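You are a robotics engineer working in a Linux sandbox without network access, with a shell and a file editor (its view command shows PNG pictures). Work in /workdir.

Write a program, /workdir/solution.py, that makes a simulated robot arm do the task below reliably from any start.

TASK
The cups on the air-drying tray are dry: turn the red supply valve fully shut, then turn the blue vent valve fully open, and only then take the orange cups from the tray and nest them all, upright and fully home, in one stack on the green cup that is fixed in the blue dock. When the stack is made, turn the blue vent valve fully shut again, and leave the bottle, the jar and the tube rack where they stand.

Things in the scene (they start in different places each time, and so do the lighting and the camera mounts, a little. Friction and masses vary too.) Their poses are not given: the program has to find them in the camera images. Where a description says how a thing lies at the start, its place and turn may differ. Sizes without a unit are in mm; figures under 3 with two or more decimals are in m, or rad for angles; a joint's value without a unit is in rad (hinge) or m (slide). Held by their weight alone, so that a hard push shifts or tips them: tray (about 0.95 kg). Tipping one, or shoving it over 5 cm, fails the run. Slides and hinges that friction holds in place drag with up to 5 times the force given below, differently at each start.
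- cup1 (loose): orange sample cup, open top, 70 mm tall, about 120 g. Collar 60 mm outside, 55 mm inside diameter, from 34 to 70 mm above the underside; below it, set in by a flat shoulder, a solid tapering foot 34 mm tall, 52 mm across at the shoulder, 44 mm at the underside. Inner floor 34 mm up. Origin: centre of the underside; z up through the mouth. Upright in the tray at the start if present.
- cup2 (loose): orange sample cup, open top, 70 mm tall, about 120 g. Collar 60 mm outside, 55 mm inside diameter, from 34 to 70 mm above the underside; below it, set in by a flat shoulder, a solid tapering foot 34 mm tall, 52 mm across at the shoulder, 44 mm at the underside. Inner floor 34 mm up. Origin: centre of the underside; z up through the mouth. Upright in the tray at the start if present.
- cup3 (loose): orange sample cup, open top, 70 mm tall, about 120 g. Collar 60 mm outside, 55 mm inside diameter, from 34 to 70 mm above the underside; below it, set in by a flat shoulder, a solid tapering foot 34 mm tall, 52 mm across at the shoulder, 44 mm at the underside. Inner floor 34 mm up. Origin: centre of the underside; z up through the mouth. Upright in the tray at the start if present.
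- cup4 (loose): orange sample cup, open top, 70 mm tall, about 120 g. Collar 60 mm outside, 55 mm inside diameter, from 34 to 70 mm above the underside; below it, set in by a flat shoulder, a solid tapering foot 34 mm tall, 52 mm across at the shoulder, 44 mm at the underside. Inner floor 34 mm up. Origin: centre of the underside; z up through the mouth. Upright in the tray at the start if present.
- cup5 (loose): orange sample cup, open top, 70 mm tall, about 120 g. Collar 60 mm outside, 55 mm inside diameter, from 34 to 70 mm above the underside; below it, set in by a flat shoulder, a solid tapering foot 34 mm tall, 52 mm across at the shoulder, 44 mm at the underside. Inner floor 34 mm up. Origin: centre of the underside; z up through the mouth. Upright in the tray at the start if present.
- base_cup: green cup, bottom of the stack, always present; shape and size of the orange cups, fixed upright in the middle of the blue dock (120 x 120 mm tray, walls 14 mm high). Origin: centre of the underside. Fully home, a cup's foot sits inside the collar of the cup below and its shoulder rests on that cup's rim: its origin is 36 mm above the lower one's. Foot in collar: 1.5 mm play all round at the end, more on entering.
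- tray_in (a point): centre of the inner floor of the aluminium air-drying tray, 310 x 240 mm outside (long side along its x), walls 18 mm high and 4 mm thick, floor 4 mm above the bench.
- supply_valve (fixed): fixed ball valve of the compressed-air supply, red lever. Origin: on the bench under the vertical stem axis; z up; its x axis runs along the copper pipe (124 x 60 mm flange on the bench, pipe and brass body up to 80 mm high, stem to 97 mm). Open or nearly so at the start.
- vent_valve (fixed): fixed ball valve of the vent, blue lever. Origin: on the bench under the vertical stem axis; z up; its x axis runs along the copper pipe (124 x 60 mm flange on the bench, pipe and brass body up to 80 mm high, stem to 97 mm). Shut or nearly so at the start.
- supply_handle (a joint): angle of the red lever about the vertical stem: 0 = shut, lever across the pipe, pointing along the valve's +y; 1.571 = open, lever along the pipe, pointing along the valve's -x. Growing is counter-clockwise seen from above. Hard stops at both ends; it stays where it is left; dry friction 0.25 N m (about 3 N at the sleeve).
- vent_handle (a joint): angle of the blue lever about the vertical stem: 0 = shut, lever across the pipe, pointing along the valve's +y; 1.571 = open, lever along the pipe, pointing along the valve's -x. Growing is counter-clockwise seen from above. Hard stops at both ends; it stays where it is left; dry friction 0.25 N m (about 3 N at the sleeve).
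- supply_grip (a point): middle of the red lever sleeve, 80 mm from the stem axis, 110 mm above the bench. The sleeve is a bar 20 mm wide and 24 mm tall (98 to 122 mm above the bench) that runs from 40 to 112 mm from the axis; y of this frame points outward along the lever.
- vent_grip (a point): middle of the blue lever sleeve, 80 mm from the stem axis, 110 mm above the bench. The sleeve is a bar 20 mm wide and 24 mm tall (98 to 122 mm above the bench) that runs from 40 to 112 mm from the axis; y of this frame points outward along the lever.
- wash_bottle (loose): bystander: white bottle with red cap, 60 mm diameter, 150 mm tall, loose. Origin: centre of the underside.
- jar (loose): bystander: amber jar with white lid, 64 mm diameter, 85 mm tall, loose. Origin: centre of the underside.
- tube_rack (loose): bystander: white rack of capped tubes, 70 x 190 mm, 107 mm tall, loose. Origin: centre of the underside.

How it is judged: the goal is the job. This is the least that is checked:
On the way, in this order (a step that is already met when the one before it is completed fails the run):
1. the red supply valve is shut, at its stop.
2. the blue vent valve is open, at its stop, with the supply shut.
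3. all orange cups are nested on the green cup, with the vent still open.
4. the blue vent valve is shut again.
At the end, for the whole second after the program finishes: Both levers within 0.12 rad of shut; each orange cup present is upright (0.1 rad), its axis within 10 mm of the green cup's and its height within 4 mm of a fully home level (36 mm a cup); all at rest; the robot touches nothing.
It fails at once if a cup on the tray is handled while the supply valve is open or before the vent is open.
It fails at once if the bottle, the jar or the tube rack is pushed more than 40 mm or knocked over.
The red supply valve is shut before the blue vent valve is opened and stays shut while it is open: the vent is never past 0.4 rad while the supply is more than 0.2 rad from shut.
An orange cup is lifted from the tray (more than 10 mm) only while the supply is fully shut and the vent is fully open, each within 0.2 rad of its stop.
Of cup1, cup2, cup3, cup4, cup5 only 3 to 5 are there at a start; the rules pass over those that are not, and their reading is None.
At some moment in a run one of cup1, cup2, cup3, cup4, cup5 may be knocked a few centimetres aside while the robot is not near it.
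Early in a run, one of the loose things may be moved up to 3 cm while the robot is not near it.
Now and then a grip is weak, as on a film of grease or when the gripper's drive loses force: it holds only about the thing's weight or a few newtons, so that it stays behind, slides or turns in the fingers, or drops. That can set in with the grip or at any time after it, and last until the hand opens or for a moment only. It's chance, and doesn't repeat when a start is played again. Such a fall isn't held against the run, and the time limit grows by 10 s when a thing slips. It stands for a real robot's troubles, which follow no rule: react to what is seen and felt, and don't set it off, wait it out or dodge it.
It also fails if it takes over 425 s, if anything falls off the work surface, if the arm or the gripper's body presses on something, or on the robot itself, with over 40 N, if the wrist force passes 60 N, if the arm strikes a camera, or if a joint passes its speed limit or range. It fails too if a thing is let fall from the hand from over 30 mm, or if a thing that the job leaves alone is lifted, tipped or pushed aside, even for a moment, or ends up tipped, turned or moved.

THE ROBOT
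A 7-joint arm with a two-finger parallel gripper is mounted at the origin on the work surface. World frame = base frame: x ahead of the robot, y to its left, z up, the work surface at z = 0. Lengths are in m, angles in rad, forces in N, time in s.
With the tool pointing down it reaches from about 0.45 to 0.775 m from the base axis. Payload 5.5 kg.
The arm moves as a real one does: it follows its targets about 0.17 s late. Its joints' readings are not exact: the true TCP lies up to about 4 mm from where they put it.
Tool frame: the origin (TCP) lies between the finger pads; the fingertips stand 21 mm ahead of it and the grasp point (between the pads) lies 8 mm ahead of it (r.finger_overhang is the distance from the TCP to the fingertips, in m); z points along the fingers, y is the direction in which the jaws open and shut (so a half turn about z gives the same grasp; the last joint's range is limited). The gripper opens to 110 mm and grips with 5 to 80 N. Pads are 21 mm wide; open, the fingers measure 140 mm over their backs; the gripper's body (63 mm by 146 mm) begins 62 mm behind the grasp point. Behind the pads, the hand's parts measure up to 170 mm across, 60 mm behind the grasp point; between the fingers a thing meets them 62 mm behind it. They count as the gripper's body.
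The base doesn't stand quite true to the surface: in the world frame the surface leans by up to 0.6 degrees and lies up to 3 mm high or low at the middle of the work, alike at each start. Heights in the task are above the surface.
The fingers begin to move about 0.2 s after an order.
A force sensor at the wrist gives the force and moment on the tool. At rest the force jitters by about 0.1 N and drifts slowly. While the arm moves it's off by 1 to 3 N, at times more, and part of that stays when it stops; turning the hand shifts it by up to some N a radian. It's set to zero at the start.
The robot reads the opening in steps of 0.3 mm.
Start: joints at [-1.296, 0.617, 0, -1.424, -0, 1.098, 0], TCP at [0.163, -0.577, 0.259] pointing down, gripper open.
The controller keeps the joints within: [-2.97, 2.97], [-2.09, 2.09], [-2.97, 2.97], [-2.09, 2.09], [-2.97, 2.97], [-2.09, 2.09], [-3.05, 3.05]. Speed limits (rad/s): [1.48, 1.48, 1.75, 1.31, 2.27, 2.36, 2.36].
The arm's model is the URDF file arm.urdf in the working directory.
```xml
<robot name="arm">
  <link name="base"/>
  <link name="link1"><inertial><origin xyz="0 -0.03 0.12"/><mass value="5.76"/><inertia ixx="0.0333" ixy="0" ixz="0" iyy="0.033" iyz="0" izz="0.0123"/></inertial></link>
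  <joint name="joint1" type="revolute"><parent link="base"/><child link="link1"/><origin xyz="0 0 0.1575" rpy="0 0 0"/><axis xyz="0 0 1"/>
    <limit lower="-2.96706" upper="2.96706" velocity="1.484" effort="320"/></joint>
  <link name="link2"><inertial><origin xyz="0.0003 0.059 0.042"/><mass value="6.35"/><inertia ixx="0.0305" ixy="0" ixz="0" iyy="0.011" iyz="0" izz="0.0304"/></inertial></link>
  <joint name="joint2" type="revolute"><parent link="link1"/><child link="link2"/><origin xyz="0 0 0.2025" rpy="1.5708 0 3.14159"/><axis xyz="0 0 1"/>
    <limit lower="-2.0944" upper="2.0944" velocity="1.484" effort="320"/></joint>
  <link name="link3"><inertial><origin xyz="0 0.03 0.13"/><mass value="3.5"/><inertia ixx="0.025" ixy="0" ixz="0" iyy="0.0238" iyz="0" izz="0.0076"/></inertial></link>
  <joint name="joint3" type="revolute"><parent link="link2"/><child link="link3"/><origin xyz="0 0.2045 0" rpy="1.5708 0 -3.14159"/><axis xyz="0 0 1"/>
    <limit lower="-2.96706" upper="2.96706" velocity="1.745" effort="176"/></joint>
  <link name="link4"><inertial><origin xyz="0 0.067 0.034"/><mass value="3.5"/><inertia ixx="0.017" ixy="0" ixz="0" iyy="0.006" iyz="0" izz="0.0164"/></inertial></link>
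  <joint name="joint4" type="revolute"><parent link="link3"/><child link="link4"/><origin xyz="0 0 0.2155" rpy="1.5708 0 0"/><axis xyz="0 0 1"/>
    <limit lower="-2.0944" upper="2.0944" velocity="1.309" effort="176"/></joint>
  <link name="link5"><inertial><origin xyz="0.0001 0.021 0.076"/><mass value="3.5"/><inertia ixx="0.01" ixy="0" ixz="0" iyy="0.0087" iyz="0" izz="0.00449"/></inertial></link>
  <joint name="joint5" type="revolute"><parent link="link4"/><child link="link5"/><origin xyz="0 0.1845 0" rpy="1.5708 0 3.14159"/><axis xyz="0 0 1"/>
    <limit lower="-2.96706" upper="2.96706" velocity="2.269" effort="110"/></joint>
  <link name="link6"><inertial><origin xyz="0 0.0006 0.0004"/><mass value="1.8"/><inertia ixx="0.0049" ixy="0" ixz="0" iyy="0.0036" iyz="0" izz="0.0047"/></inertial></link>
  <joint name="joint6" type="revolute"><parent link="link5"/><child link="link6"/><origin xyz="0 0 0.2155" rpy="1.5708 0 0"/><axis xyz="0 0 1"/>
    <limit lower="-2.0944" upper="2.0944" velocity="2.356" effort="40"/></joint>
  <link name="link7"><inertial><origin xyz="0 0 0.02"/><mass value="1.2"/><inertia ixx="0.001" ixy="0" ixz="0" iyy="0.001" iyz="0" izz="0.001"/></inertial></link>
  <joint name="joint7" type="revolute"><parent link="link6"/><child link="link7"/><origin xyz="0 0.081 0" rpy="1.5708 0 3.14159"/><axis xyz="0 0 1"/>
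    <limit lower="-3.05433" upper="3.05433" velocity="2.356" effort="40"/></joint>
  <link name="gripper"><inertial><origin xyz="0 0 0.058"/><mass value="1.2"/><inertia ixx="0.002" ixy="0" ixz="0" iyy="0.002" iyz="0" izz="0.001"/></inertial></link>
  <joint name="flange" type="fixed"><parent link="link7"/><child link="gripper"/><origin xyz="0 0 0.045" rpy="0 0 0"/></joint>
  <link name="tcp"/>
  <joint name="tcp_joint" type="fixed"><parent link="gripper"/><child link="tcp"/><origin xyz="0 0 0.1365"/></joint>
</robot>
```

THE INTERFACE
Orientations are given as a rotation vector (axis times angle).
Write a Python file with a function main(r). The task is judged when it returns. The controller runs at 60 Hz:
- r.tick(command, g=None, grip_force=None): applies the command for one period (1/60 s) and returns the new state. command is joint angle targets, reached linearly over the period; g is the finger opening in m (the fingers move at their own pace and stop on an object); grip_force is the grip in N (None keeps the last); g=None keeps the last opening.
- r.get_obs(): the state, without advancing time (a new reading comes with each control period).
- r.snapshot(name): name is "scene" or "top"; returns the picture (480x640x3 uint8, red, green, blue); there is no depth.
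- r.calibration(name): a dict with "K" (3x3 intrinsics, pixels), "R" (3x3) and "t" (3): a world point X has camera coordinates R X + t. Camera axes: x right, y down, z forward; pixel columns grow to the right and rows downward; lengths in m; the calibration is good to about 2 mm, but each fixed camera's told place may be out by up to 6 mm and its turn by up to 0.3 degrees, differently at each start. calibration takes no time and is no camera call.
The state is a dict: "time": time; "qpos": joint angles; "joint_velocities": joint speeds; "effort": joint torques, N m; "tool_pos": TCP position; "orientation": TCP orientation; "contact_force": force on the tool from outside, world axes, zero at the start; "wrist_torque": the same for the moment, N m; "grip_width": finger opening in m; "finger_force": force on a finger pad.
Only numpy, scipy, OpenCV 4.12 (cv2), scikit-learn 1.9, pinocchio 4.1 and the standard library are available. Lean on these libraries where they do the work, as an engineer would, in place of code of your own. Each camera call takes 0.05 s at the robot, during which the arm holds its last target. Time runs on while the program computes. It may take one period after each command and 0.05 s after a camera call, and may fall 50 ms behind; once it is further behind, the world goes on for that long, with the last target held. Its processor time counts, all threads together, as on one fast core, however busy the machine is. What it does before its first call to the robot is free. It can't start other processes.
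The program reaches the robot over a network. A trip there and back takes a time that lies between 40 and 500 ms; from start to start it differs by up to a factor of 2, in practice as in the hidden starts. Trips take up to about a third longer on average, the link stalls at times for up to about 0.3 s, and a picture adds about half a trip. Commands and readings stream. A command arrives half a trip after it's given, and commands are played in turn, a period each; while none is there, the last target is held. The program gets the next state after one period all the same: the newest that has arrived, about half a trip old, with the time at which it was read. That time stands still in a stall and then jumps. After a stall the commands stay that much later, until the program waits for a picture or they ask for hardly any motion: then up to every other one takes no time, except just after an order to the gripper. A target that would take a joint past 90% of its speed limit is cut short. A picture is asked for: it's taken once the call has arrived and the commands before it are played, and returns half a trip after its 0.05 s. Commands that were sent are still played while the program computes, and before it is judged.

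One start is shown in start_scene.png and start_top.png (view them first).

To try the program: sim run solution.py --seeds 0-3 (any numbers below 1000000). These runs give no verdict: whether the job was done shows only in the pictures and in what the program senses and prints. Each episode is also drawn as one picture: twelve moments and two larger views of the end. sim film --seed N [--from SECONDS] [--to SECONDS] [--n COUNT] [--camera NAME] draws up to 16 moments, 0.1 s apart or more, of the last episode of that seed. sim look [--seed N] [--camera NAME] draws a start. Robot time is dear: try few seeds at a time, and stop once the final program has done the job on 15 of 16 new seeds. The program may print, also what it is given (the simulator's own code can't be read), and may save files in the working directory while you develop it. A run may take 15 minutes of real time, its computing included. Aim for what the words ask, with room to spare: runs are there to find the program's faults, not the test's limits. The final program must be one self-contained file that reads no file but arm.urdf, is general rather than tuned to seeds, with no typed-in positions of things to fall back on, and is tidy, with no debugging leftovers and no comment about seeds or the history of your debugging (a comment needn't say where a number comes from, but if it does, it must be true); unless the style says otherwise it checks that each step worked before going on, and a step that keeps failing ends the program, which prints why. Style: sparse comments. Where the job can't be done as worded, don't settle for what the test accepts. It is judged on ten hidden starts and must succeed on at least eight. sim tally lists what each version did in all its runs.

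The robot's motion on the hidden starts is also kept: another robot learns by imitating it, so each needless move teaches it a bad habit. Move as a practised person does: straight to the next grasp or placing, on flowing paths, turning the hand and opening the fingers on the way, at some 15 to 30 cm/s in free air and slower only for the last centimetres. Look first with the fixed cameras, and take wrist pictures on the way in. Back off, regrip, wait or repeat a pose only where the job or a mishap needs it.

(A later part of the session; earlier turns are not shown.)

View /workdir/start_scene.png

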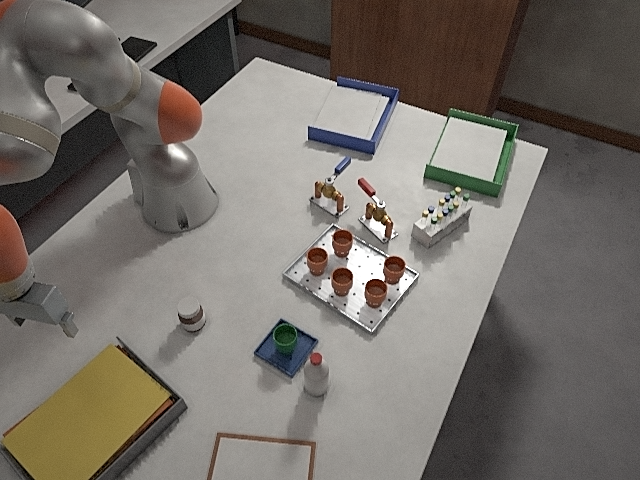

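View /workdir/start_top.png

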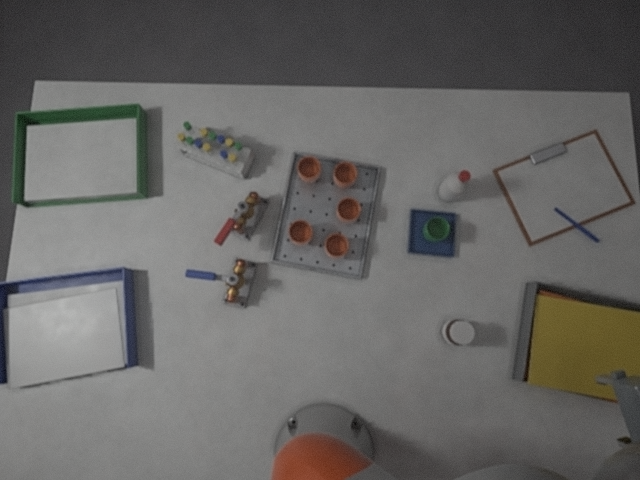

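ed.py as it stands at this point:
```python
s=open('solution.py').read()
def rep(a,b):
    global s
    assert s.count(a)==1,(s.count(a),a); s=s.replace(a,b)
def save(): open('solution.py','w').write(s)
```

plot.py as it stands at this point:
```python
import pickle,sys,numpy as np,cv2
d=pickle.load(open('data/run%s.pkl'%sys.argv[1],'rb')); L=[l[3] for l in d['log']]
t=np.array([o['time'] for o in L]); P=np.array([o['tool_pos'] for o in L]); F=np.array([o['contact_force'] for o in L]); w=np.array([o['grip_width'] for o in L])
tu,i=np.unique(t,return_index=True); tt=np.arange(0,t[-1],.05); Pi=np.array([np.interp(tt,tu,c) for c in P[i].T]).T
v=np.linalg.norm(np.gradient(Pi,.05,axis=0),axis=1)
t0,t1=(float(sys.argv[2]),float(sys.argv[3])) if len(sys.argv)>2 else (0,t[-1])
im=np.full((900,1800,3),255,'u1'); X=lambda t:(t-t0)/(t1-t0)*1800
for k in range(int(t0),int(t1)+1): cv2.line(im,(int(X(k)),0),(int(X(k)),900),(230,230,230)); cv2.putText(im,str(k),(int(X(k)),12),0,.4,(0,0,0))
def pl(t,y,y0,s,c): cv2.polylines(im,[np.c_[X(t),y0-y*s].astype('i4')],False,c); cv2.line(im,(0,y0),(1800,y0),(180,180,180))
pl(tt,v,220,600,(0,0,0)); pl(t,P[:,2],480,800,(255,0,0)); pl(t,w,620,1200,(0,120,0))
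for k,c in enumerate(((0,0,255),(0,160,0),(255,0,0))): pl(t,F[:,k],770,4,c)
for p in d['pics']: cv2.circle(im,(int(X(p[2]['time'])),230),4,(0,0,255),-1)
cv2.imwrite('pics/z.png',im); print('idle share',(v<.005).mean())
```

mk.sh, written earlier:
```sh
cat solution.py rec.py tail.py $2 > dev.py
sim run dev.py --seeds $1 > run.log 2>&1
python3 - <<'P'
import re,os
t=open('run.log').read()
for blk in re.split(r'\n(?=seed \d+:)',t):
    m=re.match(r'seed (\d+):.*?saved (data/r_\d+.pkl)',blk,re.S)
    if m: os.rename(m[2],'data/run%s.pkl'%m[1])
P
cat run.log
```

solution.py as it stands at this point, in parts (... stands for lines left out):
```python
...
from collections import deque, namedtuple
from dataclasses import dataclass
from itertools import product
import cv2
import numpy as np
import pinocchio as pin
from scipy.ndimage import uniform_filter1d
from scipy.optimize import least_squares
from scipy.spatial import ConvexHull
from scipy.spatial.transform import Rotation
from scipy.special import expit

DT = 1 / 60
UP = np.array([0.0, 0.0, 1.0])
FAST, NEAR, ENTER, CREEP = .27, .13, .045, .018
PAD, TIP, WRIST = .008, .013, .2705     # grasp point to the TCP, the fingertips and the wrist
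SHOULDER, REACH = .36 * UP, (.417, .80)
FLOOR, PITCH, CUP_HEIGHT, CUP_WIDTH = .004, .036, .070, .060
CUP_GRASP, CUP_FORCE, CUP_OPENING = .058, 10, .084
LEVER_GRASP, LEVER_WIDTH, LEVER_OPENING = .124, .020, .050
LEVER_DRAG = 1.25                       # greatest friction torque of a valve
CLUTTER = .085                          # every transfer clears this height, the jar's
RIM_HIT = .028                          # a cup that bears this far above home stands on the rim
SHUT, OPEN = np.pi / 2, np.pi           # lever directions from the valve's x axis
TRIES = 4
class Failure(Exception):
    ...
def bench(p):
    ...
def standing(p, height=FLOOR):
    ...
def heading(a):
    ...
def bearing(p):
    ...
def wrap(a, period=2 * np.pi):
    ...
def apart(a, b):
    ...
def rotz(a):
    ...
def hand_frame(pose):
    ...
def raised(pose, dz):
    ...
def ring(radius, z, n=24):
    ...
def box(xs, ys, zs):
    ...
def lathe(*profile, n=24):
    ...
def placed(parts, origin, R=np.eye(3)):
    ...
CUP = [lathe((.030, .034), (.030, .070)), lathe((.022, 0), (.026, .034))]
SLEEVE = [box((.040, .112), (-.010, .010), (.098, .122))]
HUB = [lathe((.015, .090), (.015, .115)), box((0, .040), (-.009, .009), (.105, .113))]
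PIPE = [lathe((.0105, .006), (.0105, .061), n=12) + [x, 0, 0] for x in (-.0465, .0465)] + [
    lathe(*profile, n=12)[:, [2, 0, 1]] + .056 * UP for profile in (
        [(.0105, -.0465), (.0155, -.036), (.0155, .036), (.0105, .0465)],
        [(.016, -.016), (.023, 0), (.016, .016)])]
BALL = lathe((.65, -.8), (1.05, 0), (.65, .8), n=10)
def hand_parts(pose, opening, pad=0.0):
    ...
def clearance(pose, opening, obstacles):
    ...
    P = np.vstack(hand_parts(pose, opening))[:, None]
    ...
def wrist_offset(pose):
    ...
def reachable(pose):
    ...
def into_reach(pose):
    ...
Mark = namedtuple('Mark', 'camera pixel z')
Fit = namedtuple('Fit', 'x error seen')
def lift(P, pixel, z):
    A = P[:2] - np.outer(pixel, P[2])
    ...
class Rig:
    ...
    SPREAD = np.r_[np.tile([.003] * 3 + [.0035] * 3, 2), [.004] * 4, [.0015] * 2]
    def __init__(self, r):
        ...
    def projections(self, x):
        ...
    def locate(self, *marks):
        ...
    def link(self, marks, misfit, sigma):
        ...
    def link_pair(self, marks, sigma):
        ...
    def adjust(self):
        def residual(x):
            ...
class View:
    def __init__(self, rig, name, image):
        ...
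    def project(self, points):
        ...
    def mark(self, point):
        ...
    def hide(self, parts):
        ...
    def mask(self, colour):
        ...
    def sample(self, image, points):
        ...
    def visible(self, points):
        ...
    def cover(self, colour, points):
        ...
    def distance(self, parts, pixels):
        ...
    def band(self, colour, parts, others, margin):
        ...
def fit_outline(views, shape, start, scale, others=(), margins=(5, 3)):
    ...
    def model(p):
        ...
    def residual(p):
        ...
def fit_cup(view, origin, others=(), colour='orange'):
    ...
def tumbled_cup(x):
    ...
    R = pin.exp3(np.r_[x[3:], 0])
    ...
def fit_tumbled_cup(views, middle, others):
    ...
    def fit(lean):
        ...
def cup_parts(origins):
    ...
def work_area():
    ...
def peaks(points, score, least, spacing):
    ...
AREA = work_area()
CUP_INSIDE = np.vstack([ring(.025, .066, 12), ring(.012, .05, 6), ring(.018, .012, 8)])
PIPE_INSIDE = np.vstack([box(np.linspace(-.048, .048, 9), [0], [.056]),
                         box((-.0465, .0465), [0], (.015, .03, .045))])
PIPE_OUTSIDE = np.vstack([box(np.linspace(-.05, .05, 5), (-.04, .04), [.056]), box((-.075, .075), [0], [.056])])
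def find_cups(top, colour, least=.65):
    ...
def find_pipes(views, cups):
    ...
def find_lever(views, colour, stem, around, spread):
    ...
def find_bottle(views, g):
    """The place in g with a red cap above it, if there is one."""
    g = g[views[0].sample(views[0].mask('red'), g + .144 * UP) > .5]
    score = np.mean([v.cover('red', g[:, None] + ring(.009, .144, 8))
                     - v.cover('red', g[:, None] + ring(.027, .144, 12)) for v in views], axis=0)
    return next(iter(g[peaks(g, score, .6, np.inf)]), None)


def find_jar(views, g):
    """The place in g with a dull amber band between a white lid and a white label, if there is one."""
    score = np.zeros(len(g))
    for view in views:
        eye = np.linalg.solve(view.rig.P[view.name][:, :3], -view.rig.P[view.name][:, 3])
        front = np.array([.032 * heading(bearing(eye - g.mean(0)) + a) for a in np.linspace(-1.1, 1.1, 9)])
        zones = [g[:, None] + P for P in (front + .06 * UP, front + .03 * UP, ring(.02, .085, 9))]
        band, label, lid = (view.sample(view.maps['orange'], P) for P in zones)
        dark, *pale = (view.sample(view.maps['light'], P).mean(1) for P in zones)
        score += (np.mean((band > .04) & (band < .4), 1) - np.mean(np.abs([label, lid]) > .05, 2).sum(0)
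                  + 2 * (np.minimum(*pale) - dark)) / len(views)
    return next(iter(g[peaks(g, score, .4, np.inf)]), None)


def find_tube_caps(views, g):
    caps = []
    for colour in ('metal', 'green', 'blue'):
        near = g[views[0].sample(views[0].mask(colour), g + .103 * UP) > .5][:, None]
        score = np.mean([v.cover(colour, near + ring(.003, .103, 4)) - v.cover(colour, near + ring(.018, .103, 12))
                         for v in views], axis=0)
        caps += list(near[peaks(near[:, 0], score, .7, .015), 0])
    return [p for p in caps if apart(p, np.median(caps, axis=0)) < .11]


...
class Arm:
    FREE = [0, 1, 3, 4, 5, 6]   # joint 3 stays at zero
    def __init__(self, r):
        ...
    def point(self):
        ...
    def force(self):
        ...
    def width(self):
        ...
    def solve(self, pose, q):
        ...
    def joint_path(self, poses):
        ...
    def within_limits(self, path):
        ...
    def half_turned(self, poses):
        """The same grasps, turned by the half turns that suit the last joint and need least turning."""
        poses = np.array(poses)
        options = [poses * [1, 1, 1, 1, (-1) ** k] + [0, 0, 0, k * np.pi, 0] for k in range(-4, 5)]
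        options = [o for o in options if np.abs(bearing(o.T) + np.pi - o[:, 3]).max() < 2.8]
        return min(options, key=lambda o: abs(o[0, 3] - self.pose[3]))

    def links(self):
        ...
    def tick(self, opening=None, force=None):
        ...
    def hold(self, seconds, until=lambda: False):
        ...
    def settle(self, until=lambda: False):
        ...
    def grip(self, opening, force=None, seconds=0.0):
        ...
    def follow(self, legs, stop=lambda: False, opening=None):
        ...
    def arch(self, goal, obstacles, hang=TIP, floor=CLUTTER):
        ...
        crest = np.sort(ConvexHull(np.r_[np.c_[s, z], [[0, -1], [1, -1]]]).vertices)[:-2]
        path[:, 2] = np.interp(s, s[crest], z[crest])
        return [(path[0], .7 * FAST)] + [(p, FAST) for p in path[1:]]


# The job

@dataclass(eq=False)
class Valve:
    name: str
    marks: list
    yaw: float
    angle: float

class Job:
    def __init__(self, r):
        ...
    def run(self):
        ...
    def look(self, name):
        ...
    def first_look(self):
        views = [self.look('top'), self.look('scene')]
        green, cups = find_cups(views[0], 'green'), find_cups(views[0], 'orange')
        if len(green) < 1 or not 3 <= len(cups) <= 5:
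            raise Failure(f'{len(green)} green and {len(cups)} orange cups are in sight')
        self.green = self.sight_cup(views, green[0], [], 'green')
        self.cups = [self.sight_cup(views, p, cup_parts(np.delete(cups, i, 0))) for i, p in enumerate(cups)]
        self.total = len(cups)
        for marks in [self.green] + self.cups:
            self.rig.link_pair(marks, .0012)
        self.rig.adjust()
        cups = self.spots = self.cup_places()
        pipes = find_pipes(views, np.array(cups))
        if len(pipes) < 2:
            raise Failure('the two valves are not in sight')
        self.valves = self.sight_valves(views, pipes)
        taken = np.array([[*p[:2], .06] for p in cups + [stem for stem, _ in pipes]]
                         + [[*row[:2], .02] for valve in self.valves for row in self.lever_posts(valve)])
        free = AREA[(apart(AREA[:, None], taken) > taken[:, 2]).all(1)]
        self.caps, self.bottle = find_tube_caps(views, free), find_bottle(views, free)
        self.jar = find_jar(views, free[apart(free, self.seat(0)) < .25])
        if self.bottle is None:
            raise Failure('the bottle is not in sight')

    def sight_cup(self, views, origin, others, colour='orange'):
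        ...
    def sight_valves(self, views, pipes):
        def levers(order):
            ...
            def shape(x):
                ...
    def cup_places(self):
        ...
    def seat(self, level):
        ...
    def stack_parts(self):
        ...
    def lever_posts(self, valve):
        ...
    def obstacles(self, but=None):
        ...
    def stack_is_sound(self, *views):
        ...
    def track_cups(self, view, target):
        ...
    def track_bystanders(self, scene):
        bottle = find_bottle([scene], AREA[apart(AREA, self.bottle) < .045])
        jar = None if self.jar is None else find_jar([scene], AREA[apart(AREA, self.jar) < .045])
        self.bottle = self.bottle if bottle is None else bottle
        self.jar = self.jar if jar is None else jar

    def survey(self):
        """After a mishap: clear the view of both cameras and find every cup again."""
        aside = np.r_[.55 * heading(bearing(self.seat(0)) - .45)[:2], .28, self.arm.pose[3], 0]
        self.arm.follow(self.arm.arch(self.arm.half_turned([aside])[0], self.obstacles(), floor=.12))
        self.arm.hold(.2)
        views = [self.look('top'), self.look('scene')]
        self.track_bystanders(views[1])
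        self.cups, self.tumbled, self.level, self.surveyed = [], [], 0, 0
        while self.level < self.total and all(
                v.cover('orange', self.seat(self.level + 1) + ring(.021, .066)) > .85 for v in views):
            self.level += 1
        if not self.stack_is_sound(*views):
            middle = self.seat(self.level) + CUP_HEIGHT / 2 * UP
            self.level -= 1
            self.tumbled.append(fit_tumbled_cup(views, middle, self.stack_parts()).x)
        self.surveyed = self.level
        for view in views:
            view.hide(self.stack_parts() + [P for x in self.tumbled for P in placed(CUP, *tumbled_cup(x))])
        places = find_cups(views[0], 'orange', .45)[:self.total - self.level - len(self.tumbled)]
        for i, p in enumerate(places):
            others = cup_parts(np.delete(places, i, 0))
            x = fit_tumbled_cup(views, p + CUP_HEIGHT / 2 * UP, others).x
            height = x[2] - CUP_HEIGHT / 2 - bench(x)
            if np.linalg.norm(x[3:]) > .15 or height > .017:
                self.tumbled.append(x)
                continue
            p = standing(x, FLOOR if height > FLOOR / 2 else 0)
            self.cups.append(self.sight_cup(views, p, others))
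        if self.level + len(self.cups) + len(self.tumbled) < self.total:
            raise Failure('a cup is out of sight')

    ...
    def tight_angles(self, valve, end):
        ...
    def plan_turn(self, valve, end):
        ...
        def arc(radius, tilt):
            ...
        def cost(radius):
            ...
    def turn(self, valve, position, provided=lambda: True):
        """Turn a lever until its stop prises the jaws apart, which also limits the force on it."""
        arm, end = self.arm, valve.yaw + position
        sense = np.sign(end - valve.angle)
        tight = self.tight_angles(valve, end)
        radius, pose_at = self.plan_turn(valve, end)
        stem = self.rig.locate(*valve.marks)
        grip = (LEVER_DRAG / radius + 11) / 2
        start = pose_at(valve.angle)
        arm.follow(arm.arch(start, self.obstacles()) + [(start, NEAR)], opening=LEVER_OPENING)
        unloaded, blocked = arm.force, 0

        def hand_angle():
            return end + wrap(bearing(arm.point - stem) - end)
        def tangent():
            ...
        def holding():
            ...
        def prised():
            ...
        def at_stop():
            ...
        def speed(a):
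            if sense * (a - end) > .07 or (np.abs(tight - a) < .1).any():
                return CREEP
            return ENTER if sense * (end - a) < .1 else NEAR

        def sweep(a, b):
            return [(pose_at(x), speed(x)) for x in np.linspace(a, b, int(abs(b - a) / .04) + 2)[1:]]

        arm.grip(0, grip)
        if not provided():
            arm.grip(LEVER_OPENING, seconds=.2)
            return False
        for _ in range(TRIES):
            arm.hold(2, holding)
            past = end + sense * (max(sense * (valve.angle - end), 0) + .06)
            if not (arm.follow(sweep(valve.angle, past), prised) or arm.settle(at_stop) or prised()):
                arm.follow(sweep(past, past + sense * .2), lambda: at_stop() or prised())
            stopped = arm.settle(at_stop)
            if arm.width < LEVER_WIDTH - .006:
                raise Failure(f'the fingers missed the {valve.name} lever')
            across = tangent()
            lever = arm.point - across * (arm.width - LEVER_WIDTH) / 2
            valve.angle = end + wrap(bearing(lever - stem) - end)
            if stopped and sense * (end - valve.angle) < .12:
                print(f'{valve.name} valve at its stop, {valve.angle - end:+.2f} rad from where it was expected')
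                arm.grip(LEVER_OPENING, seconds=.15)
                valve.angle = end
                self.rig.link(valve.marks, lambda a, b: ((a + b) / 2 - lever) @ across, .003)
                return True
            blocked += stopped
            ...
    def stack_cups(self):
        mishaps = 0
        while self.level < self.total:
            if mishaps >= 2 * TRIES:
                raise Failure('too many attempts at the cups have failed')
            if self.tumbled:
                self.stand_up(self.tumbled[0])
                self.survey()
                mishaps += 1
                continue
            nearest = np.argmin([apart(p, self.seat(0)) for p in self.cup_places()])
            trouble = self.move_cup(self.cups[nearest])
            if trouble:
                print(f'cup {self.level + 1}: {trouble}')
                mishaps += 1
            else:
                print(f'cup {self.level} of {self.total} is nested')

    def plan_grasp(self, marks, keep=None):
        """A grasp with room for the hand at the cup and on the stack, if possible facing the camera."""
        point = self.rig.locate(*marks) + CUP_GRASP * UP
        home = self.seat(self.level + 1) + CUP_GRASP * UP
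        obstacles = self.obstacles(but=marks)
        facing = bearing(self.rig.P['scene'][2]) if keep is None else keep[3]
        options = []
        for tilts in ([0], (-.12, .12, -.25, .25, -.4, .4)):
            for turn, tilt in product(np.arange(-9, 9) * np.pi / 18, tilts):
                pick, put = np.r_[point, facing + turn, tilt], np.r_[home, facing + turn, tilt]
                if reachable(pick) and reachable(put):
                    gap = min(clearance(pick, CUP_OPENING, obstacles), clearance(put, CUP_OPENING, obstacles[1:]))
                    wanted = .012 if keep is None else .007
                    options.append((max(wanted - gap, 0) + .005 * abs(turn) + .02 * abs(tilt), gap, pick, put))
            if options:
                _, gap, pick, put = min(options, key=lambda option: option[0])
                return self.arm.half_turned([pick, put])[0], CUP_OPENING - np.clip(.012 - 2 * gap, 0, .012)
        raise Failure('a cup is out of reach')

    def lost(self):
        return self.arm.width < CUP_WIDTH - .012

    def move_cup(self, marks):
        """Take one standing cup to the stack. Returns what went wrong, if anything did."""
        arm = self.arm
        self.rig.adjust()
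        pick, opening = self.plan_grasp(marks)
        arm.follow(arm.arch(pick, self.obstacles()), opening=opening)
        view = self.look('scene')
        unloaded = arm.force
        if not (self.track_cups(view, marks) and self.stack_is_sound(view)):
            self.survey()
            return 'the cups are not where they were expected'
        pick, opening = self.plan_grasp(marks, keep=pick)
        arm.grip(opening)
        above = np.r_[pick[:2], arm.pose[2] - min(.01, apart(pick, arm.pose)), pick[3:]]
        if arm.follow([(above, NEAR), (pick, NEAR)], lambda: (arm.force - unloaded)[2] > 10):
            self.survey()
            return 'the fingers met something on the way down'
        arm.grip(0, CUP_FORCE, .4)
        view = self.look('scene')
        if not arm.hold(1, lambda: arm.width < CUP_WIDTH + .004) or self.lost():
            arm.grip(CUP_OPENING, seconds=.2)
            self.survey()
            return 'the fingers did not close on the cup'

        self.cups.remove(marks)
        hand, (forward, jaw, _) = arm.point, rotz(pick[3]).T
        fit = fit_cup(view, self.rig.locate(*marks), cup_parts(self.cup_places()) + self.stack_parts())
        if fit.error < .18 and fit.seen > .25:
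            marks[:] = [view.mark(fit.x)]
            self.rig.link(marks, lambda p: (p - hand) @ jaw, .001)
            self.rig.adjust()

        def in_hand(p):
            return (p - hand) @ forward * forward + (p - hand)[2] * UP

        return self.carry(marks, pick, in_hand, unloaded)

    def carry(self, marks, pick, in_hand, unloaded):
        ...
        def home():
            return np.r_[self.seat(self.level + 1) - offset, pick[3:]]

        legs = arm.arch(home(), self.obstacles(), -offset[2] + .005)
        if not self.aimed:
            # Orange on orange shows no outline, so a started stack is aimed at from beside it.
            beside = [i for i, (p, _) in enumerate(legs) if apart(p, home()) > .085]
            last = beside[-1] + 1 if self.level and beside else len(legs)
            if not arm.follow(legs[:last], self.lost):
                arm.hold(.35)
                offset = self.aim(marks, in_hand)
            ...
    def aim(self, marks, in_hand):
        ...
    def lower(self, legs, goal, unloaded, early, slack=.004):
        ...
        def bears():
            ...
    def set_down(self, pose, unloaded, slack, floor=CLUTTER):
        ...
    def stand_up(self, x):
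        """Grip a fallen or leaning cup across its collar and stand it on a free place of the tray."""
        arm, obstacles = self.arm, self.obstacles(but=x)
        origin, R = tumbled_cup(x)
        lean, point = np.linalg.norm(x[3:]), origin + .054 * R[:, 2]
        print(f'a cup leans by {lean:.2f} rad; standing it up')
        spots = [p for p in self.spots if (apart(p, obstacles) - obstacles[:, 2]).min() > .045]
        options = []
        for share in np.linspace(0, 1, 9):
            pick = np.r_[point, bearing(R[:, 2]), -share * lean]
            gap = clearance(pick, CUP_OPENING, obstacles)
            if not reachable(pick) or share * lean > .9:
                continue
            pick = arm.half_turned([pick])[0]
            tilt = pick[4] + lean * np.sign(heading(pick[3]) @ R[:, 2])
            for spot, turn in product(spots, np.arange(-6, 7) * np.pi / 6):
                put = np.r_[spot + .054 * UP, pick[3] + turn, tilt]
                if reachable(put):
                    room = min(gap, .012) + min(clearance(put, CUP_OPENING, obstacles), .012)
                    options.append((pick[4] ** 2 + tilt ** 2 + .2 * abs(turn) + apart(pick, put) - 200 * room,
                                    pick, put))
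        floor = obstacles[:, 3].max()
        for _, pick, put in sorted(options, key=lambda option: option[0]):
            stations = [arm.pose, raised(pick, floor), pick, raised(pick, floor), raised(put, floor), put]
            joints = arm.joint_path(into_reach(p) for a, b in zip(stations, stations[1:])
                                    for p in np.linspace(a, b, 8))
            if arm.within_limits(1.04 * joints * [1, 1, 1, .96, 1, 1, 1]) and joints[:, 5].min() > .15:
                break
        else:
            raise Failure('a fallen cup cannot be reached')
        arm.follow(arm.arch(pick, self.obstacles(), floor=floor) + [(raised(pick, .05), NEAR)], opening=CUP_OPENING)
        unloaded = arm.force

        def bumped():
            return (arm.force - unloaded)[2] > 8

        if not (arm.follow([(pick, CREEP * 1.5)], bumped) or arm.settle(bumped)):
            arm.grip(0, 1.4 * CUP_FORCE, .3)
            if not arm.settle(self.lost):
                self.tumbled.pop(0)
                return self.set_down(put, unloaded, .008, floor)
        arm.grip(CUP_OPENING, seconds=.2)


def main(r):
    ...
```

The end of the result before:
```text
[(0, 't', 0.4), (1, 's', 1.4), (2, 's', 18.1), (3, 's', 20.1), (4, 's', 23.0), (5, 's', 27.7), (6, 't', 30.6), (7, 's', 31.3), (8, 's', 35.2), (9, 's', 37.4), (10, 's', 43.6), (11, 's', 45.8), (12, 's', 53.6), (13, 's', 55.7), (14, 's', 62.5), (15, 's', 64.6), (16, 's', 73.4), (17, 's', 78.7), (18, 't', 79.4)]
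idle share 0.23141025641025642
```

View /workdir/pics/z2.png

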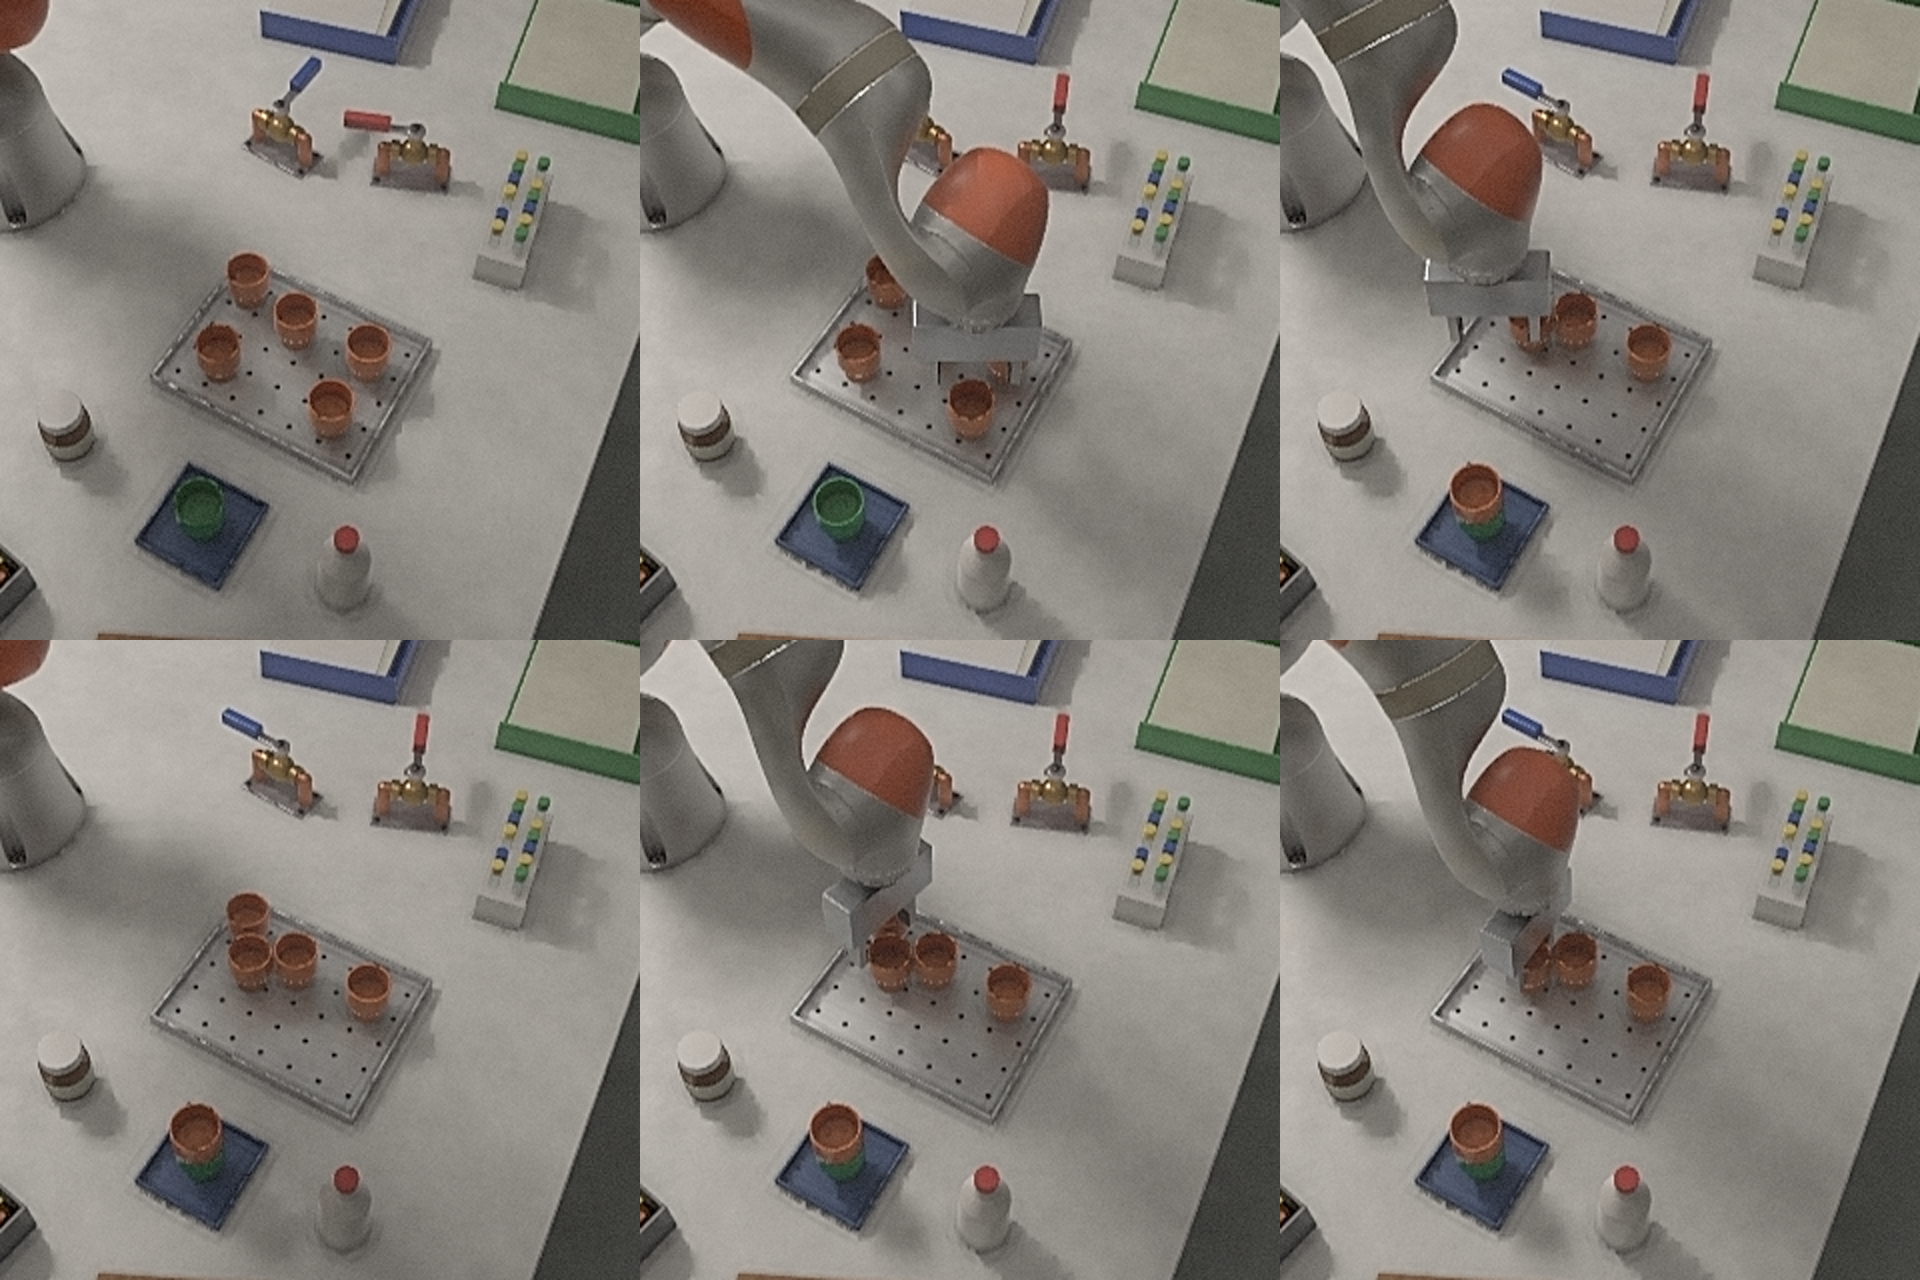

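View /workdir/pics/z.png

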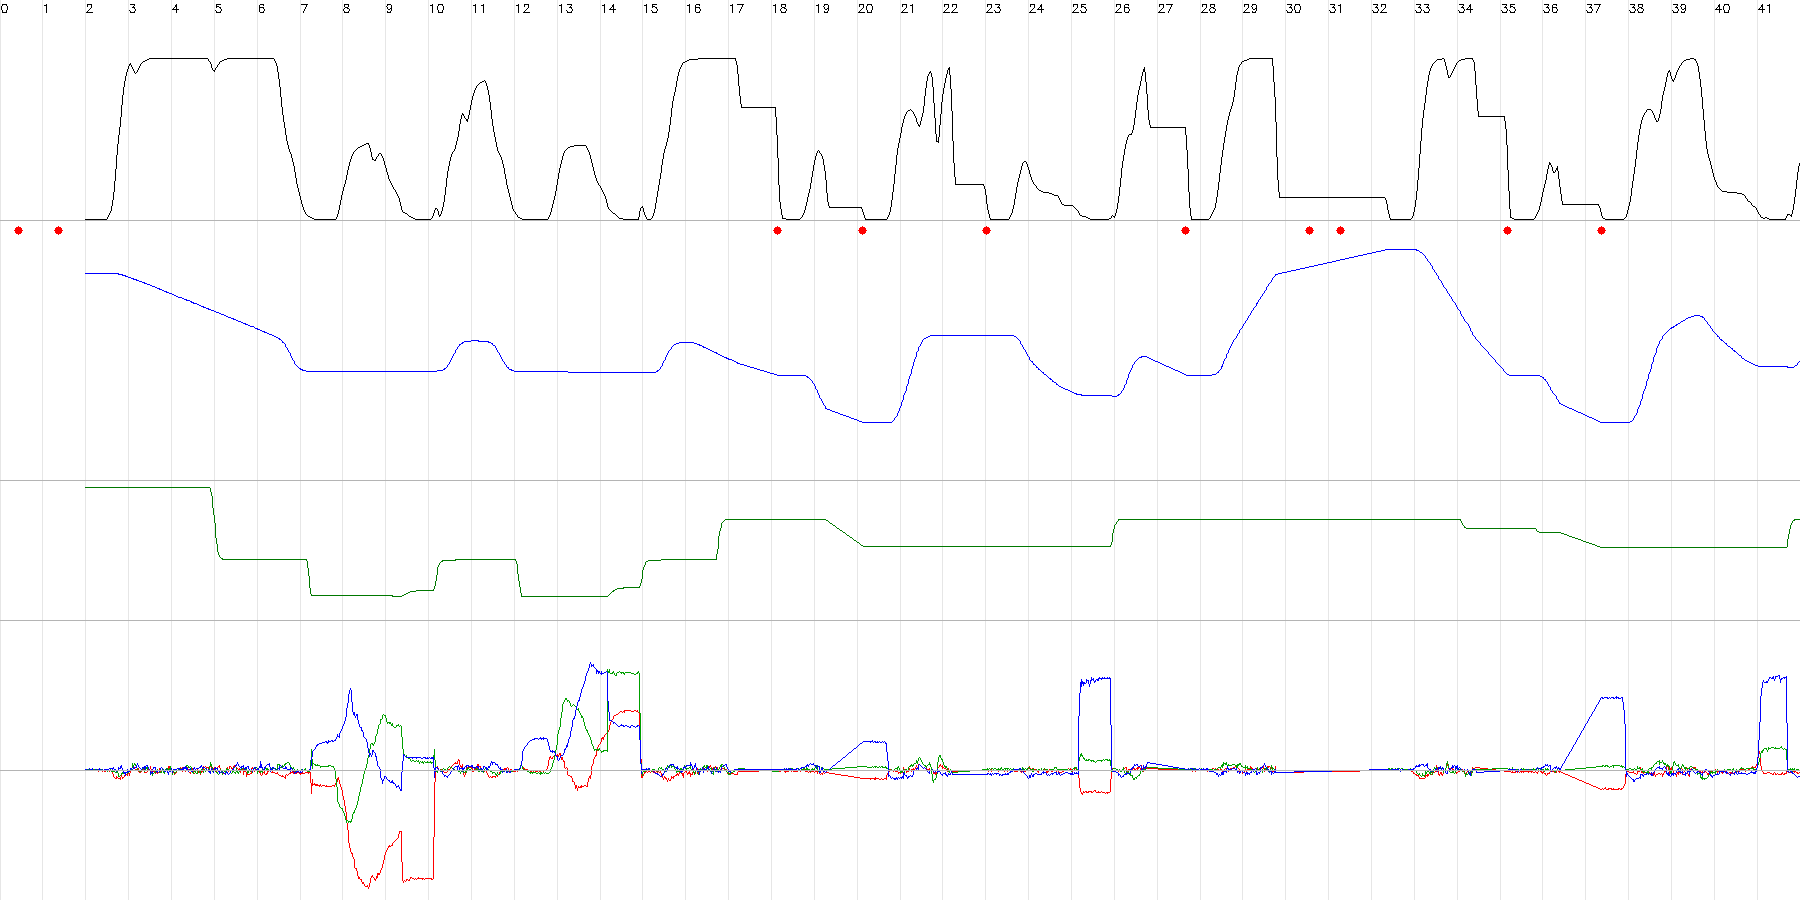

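```bash
cd /workdir; python3 - <<'E'
import pickle,numpy as np
from scipy.spatial.transform import Rotation as Ro
np.set_printoptions(precision=1,suppress=True,linewidth=200)
for n in (6,13,7,8):
  d=pickle.load(open('data/run%d.pkl'%n,'rb')); L=[l[3] for l in d['log']]
  F=np.array([o['contact_force'] for o in L]); i=np.linalg.norm(F,axis=1).argmax(); print(n)
  for o in L[i-(110 if n==6 else 20):i+30:(6 if n==6 else 10)]:
    print('%.2f'%o['time'],o['tool_pos']*1e3,o['contact_force']@Ro.from_rotvec(o['orientation']).as_matrix(),'%.1f %.1f'%(o['grip_width']*1e3,o['finger_force']))
E
```

```text
6
75.80 [380.7 325.8 134.9] [ -2.6 -13.   -3.9] 20.8 13.3
75.90 [380.8 325.8 134.8] [ -3.  -16.2  -6.6] 20.8 13.3
76.00 [380.8 325.8 134.8] [ -3.4 -17.4  -7.5] 20.8 13.3
76.14 [380.8 325.7 134.8] [ -3.5 -17.7  -7.8] 20.8 13.3
76.23 [380.8 325.7 134.8] [ -3.5 -18.   -8.1] 20.8 13.3
76.33 [380.8 325.7 134.8] [ -3.6 -18.   -8.1] 20.8 13.3
76.38 [380.8 325.7 134.8] [ -3.7 -18.   -8. ] 20.8 13.3
76.47 [380.8 325.7 134.8] [ -3.3 -17.9  -7.9] 20.8 13.3
76.62 [380.8 325.7 134.8] [ -3.6 -18.   -7.8] 20.8 13.3
76.72 [380.9 325.7 134.8] [ -3.7 -19.1  -8.3] 20.8 13.2
76.83 [381.  325.7 134.7] [ -3.7 -22.7 -10. ] 21.1 13.1
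76.95 [381.7 325.4 134.7] [ -5.6 -25.6 -13.1] 22.4 13.1
77.04 [382.9 325.  134.7] [ -7.9 -25.9 -15.2] 25.5 13.3
77.14 [384.4 324.4 134.6] [-10.7 -25.6 -16.9] 29.1 13.5
77.24 [385.9 323.7 134.6] [-14.6 -25.1 -19.3] 32.7 13.9
77.34 [387.5 323.  134.5] [-18.6 -25.6 -22.7] 36.6 14.4
77.43 [388.9 322.3 134.5] [-22.3 -25.6 -26. ] 40.2 15.0
77.53 [390.1 321.6 134.4] [-26.2 -25.7 -28.9] 43.5 15.5
77.63 [390.7 321.2 134.4] [-28.1 -25.6 -30.1] 45.2 15.9
77.73 [391.8 321.3 134.4] [-17.3 -11.2  -3.5] 48.5 7.6
77.83 [392.4 321.4 135. ] [-11.3 -10.3   8.7] 49.9 6.3
77.93 [392.5 321.8 138.1] [ -5.5 -11.6  12.1] 50.1 6.0
13
54.24 [371.2 313.4 134.1] [-27.1 -25.4 -12.9] 26.3 13.5
54.40 [372.3 313.4 134. ] [-29.3 -25.3 -14.2] 28.5 13.8
54.59 [372.5 313.4 134. ] [-29.6 -25.7 -14.3] 29.1 13.8
54.76 [374.7 315.2 135.1] [0.3 0.5 0.8] 46.0 0.0
54.92 [374.8 315.3 138.7] [-0.5 -0.   1.2] 49.9 0.0
7
15.14 [542.2 137.3 135.6] [-27.4  25.9  13.2] 28.5 13.6
15.30 [542.2 137.2 135.6] [-27.5  25.8  12.8] 28.5 13.6
15.45 [542.2 137.2 135.6] [-27.7  26.1  12.9] 28.5 13.6
15.59 [540.6 136.3 135.2] [ 2.5 -1.2  0.3] 37.7 0.0
15.79 [539.6 135.7 137.3] [-0.4 -0.   1.5] 49.9 0.0
8
52.64 [389.  294.9 133.9] [-20.4 -25.7 -16.3] 23.3 13.2
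52.78 [390.6 294.3 133.8] [-22.4 -25.8 -17. ] 27.4 13.5
52.96 [391.1 294.1 133.7] [-24.  -25.8 -18.6] 28.5 13.7
52.98 [391.1 294.1 133.7] [-24.3 -25.5 -18.2] 28.5 13.7
53.29 [394.3 294.7 135.2] [ 0.2 -0.2  0.3] 49.6 0.0
```

```bash
cd /workdir; python3 - <<'E'
from ed import *
a=s.index("def find_jar"); b=s.index("def find_tube_caps")
rep(s[a:b],'''def find_jar(scene, g):
    """The place in g with a dull amber band between a white lid and a white label, if there is one."""
    facing = bearing(-scene.rig.P['scene'][2])
    front = np.array([.032 * heading(facing + a) for a in np.linspace(-1.1, 1.1, 9)])
    sides = box([.015, .02, .025], (-.055, -.045, .045, .055), [.06]) @ rotz(facing).T
    zones = [g[:, None] + P for P in (front + .06 * UP, front + .03 * UP, ring(.02, .085, 9), sides)]
    band, *plain = (scene.sample(scene.maps['orange'], P) for P in zones)
    dark, *pale = (scene.sample(scene.maps['light'], P).mean(1) for P in zones[:3])
    score = (np.mean((band > .04) & (band < .4), 1) - sum(np.mean(np.abs(m) > .05, 1) for m in plain)
             + 2 * (np.minimum(*pale) - dark))
    return next(iter(g[peaks(g, score, .5, np.inf)]), None)


''')
rep("find_jar(views, free[apart(free, self.seat(0)) < .25])","find_jar(views[1], free[apart(free, self.seat(0)) < .3])")
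rep("find_jar([scene], AREA","find_jar(scene, AREA")
rep("FAST, NEAR, ENTER, CREEP = .27, .13, .045, .018","FAST, NEAR, ENTER, CREEP = .27, .13, .045, .014")
rep("(LEVER_DRAG / radius + 11) / 2","(LEVER_DRAG / radius + 9) / 2")
rep("0) + .06)\n","0) + .07)\n")
rep("if sense * (a - end) > .07 or","if sense * (a - end) > .08 or")
rep("""            across = tangent()
            lever = arm.point - across * (arm.width - LEVER_WIDTH) / 2
""","""            lever = arm.point - tangent() * (arm.width - LEVER_WIDTH) / 2
""")
rep("""                arm.grip(LEVER_OPENING, seconds=.15)
                valve.angle = end
                self.rig.link(valve.marks, lambda a, b: ((a + b) / 2 - lever) @ across, .003)
                return True
""","""                arm.grip(LEVER_OPENING, seconds=.1)
                if abs(arm.pose[3] - pose_at(valve.angle)[3]) * radius > .011:
                    arm.follow([(pose_at(valve.angle), ENTER)])
                valve.angle = end
                self.rig.link(valve.marks, lambda a, b: ((a + b) / 2 - lever) @ heading(end + np.pi / 2), .003)
                self.rig.adjust()
                return True
""")
rep("""        options = [o for o in options if np.abs(bearing(o.T) + np.pi - o[:, 3]).max() < 2.8]
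        return min(options, key=lambda o: abs(o[0, 3] - self.pose[3]))
""","""
        def cost(option):
            last_joint = np.abs(bearing(option.T) + np.pi - option[:, 3]).max()
            return last_joint > 2.85, abs(option[0, 3] - self.pose[3]) + .3 * last_joint

        return min(options, key=cost)
""")
rep("                arm.hold(.35)\n","                arm.hold(1.5, lambda: np.linalg.norm(arm.point - arm.pose[:3]) < .005)\n")
rep("""            nearest = np.argmin([apart(p, self.seat(0)) for p in self.cup_places()])
            trouble = self.move_cup(self.cups[nearest])
""","""            trouble = self.move_cup(*self.next_cup())
""")
rep("""    def plan_grasp(""",'''    def next_cup(self):
        """The cup nearest the stack, unless its neighbours leave the fingers no room."""
        options = []
        for marks in sorted(self.cups, key=lambda marks: apart(self.rig.locate(*marks), self.seat(0))):
            options.append((marks, self.plan_grasp(marks)))
            if options[-1][1].gap > ROOM:
                break
        return max(options, key=lambda option: option[1].gap)

    def plan_grasp(''')
rep("wanted = .012 if keep is None else .007","wanted = 2 * ROOM if keep is None else ROOM")
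rep("return self.arm.half_turned([pick, put])[0], CUP_OPENING - np.clip(.012 - 2 * gap, 0, .012)","opening = CUP_OPENING - 2 * np.clip(ROOM - gap, 0, ROOM)\n                return Grasp(self.arm.half_turned([pick, put])[0], opening, gap)")
rep("RIM_HIT = ","ROOM = .006                             # gap wanted between the hand and other things\nRIM_HIT = ")
rep("@dataclass(eq=False)","Grasp = namedtuple('Grasp', 'pose opening gap')\n\n\n@dataclass(eq=False)")
rep("def move_cup(self, marks):","def move_cup(self, marks, grasp):")
rep("""        self.rig.adjust()
        pick, opening = self.plan_grasp(marks)
        arm.follow(arm.arch(pick, self.obstacles()), opening=opening)
""","""        arm.follow(arm.arch(grasp.pose, self.obstacles()), opening=grasp.opening)
""")
rep("""        pick, opening = self.plan_grasp(marks, keep=pick)
""","""        pick, opening, gap = self.plan_grasp(marks, keep=grasp.pose)
        if gap < 0 and self.next_cup()[0] is not marks:
            return 'has been knocked in among the others'
""")
rep("            p = standing(x, FLOOR if height > FLOOR / 2 else 0)\n","            on_tray = height > FLOOR / 2 or apart(x, np.array(self.spots)).min() < .04\n            p = standing(x, FLOOR if on_tray else 0)\n")
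rep("arm.follow([(pick, CREEP * 1.5)], bumped)","arm.follow([(pick, 2 * CREEP)], bumped)")
save()
E
OMP_NUM_THREADS=1 python3 t3.py | head -20 | cut -c1-30 | paste - - - -
cat > weak.py <<'E'
_tick=Rec.tick
ST=dict(k=0,n=0,on=False)
def tick(s,q,g=None,f=None):
    if g==0 and f and f>10.5 and ST['n'] in(0,1): ST['k']=(70,60)[ST['n']]; ST['n']+=1
    elif ST['k']:
        ST['k']-=1
        if not ST['k']: g=.11; print('INJECT weak lever grip')
    return _tick(s,q,g,f)
Rec.tick=tick
E
bash mk.sh 17 weak.py;  bash mk.sh 14-16 | grep -v "link 1.0"; python3 plot.py 17 0 30
```

```text
0 [ 0.342 -0.286 -0.001] [0, 0	1 [ 0.358 -0.278 -0.001] [0, 0	2 [ 0.318 -0.31  -0.002] [0, 0	3 [ 0.354 -0.326 -0.001] [-1, 
4 [ 0.314 -0.314 -0.002] [0, 0	5 [ 0.302 -0.31  -0.002] [0, 0	6 [ 0.37  -0.354 -0.002] [0, 0	7 [ 0.314 -0.262 -0.001] [0, 0
8 [ 0.37  -0.25  -0.001] [0, 0	9 [ 0.338 -0.306 -0.001] [0, 0	10 [ 0.37  -0.322 -0.001] [0, 	11 [ 0.31  -0.35  -0.002] [0, 
12 [ 0.322 -0.298 -0.001] [0, 	13 [ 0.346 -0.266 -0.001] [0, 	14 [ 0.334 -0.286 -0.001] [0, 	15 [ 0.35  -0.27  -0.001] [0, 
16 [ 0.386 -0.266 -0.001] [0, 	17 [ 0.342 -0.314 -0.001] [0, 	18 None [0, 0]	19 [ 0.342 -0.25  -0.001] [0, 
seed 17: ran (72.96 s, 1.05 s of it while the program computed)
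  peaks (forces smoothed over 0.04 s; joint_speed as a share of its limit): {'wrist_N': 31.69, 'joint_speed': 0.67}
  printed:
    INJECT weak lever grip
    supply lever is short of its stop; gripping again
    INJECT weak lever grip
    supply lever is short of its stop; gripping again
    supply valve at its stop, -0.03 rad from where it was expected
       link 3.0 misfit 2.3
    vent valve at its stop, +0.04 rad from where it was expected
       link 3.0 misfit -3.8
       link 1.0 misfit -0.5
       link 0.8 misfit [-0.9  0.9]
      lower t=30.1 touch 0.5  F end [2.3 0.7 9.7] max [2.3 0.7 9.7] w 61.5 yaw 2.05 trip 0.34
    cup 1 of 5 is nested
       link 1.0 misfit 0.9
      lower t=37.7 touch 0.8  F end [ 0.7  0.9 11.3] max [ 1.   1.7 11.3] w 60.9 yaw 2.05 trip 0.33
    cup 2 of 5 is nested
       link 1.0 misfit -0.9
      lower t=45.8 touch 2.8  F end [-1.4  3.8 19.1] max [ 4.1  3.8 19.3] w 59.8 yaw 1.53 trip 0.34
    cup 3 of 5 is nested
       link 1.0 misfit 0.2
      lower t=54.7 touch 0.2  F end [1.2 1.  7.7] max [1.2 1.  7.7] w 60.7 yaw 2.05 trip 0.37
    cup 4 of 5 is nested
       link 1.0 misfit -0.1
      lower t=63.5 touch 0.8  F end [-0.2  1.3 11.5] max [ 1.1  1.5 11.5] w 60.9 yaw 2.05 trip 0.38
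    cup 5 of 5 is nested
    vent valve at its stop, -0.00 rad from where it was expected
       link 3.0 misfit 0.0
    done
    saved data/r_1799217961877735068.pkl
seed 17 drawn, picture: /workdir/pics/film_39_17.png
1 run
seed 14: ran (67.98 s, 0.92 s of it while the program computed)
  peaks (forces smoothed over 0.04 s; joint_speed as a share of its limit): {'wrist_N': 37.38, 'joint_speed': 0.68}
  printed:
    supply valve at its stop, -0.05 rad from where it was expected
       link 3.0 misfit 4.3
    vent valve at its stop, +0.06 rad from where it was expected
       link 3.0 misfit -4.9
       link 0.8 misfit [-1.7  0.8]
      lower t=25.9 touch 0.4  F end [ 1.9 -1.5  6. ] max [1.9 1.7 6. ] w 61.2 yaw 1.68 trip 0.34
    cup 1 of 5 is nested
      lower t=33.7 touch 0.7  F end [ 1.6  2.  13.5] max [ 1.6  2.  13.5] w 60.4 yaw 2.03 trip 0.35
    cup 2 of 5 is nested
      lower t=41.4 touch 0.6  F end [0.5 1.3 6.7] max [0.6 1.3 6.7] w 60.1 yaw 2.03 trip 0.34
    cup 3 of 5 is nested
      lower t=49.6 touch 0.3  F end [-0.3  0.9  5.1] max [1.3 0.9 5.1] w 60.1 yaw 2.03 trip 0.34
    cup 4 of 5 is nested
      lower t=58.2 touch 0.5  F end [ 0.7  1.2 11.5] max [ 1.5  1.2 11.5] w 60.1 yaw 2.03 trip 0.34
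    cup 5 of 5 is nested
    vent valve at its stop, -0.03 rad from where it was expected
       link 3.0 misfit 2.6
    done
    saved data/r_1799218103771159686.pkl
seed 15: ran (70.07 s, 1.24 s of it while the program computed)
  peaks (forces smoothed over 0.04 s; joint_speed as a share of its limit): {'wrist_N': 35.95, 'joint_speed': 0.67}
  printed:
    supply valve at its stop, +0.02 rad from where it was expected
       link 3.0 misfit -1.9
    vent valve at its stop, +0.06 rad from where it was expected
       link 3.0 misfit -5.1
    cup 1: slipped out of the fingers
    cup 1: slipped out of the fingers
       link 0.8 misfit [-2.4  1.8]
      lower t=43.1 touch 0.9  F end [ 3.1  1.2 15.9] max [ 3.1  1.2 15.9] w 59.8 yaw 2.01 trip 0.32
    cup 1 of 3 is nested
      lower t=51.4 touch 0.6  F end [ 1.4  0.9 12.4] max [ 1.4  0.9 12.4] w 61.2 yaw 2.02 trip 0.31
    cup 2 of 3 is nested
      lower t=60.0 touch 1.3  F end [0.6 1.6 6.7] max [1.7 2.1 6.7] w 60.9 yaw 2.02 trip 0.36
    cup 3 of 3 is nested
    vent valve at its stop, -0.00 rad from where it was expected
       link 3.0 misfit 0.2
    done
    saved data/r_1799218091776730876.pkl
seed 16: ran (68.77 s, 1.25 s of it while the program computed)
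  peaks (forces smoothed over 0.04 s; joint_speed as a share of its limit): {'wrist_N': 36.9, 'joint_speed': 0.68}
  printed:
    supply valve at its stop, -0.00 rad from where it was expected
       link 3.0 misfit 0.3
    vent valve at its stop, +0.03 rad from where it was expected
       link 3.0 misfit -2.7
    cup 1: slipped out of the fingers
       link 0.8 misfit [-2.4  2.9]
      lower t=31.3 touch 0.2  F end [-0.9 -4.5 19.3] max [ 1.6  4.5 19.3] w 59.8 yaw 4.66 trip 0.29
    cup 1 of 4 is nested
      lower t=36.3 touch 0.0  F end [ 0.8  0.1 -0.1] max [0.8 1.2 1.8] w 3.0 yaw 5.18 trip 0.31
    cup 2: slipped out of the fingers
      lower t=42.9 touch 0.7  F end [-0.4 -1.6  5.8] max [0.8 1.6 5.8] w 59.8 yaw 5.18 trip 0.32
    cup 2 of 4 is nested
      lower t=50.9 touch 0.4  F end [-0.5 -0.7  8.5] max [1.2 0.7 8.5] w 61.5 yaw 5.18 trip 0.35
    cup 3 of 4 is nested
      lower t=59.5 touch 0.1  F end [-0.3 -2.1  9.4] max [1.  2.1 9.4] w 60.1 yaw 5.18 trip 0.34
    cup 4 of 4 is nested
    vent valve at its stop, +0.00 rad from where it was expected
       link 3.0 misfit -0.1
    done
    saved data/r_1799218097796385226.pkl
seed 14 drawn, picture: /workdir/pics/film_42_14.png
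seed 15 drawn, picture: /workdir/pics/film_42_15.png
seed 16 drawn, picture: /workdir/pics/film_42_16.png
3 run
idle share 0.23843416370106763
```

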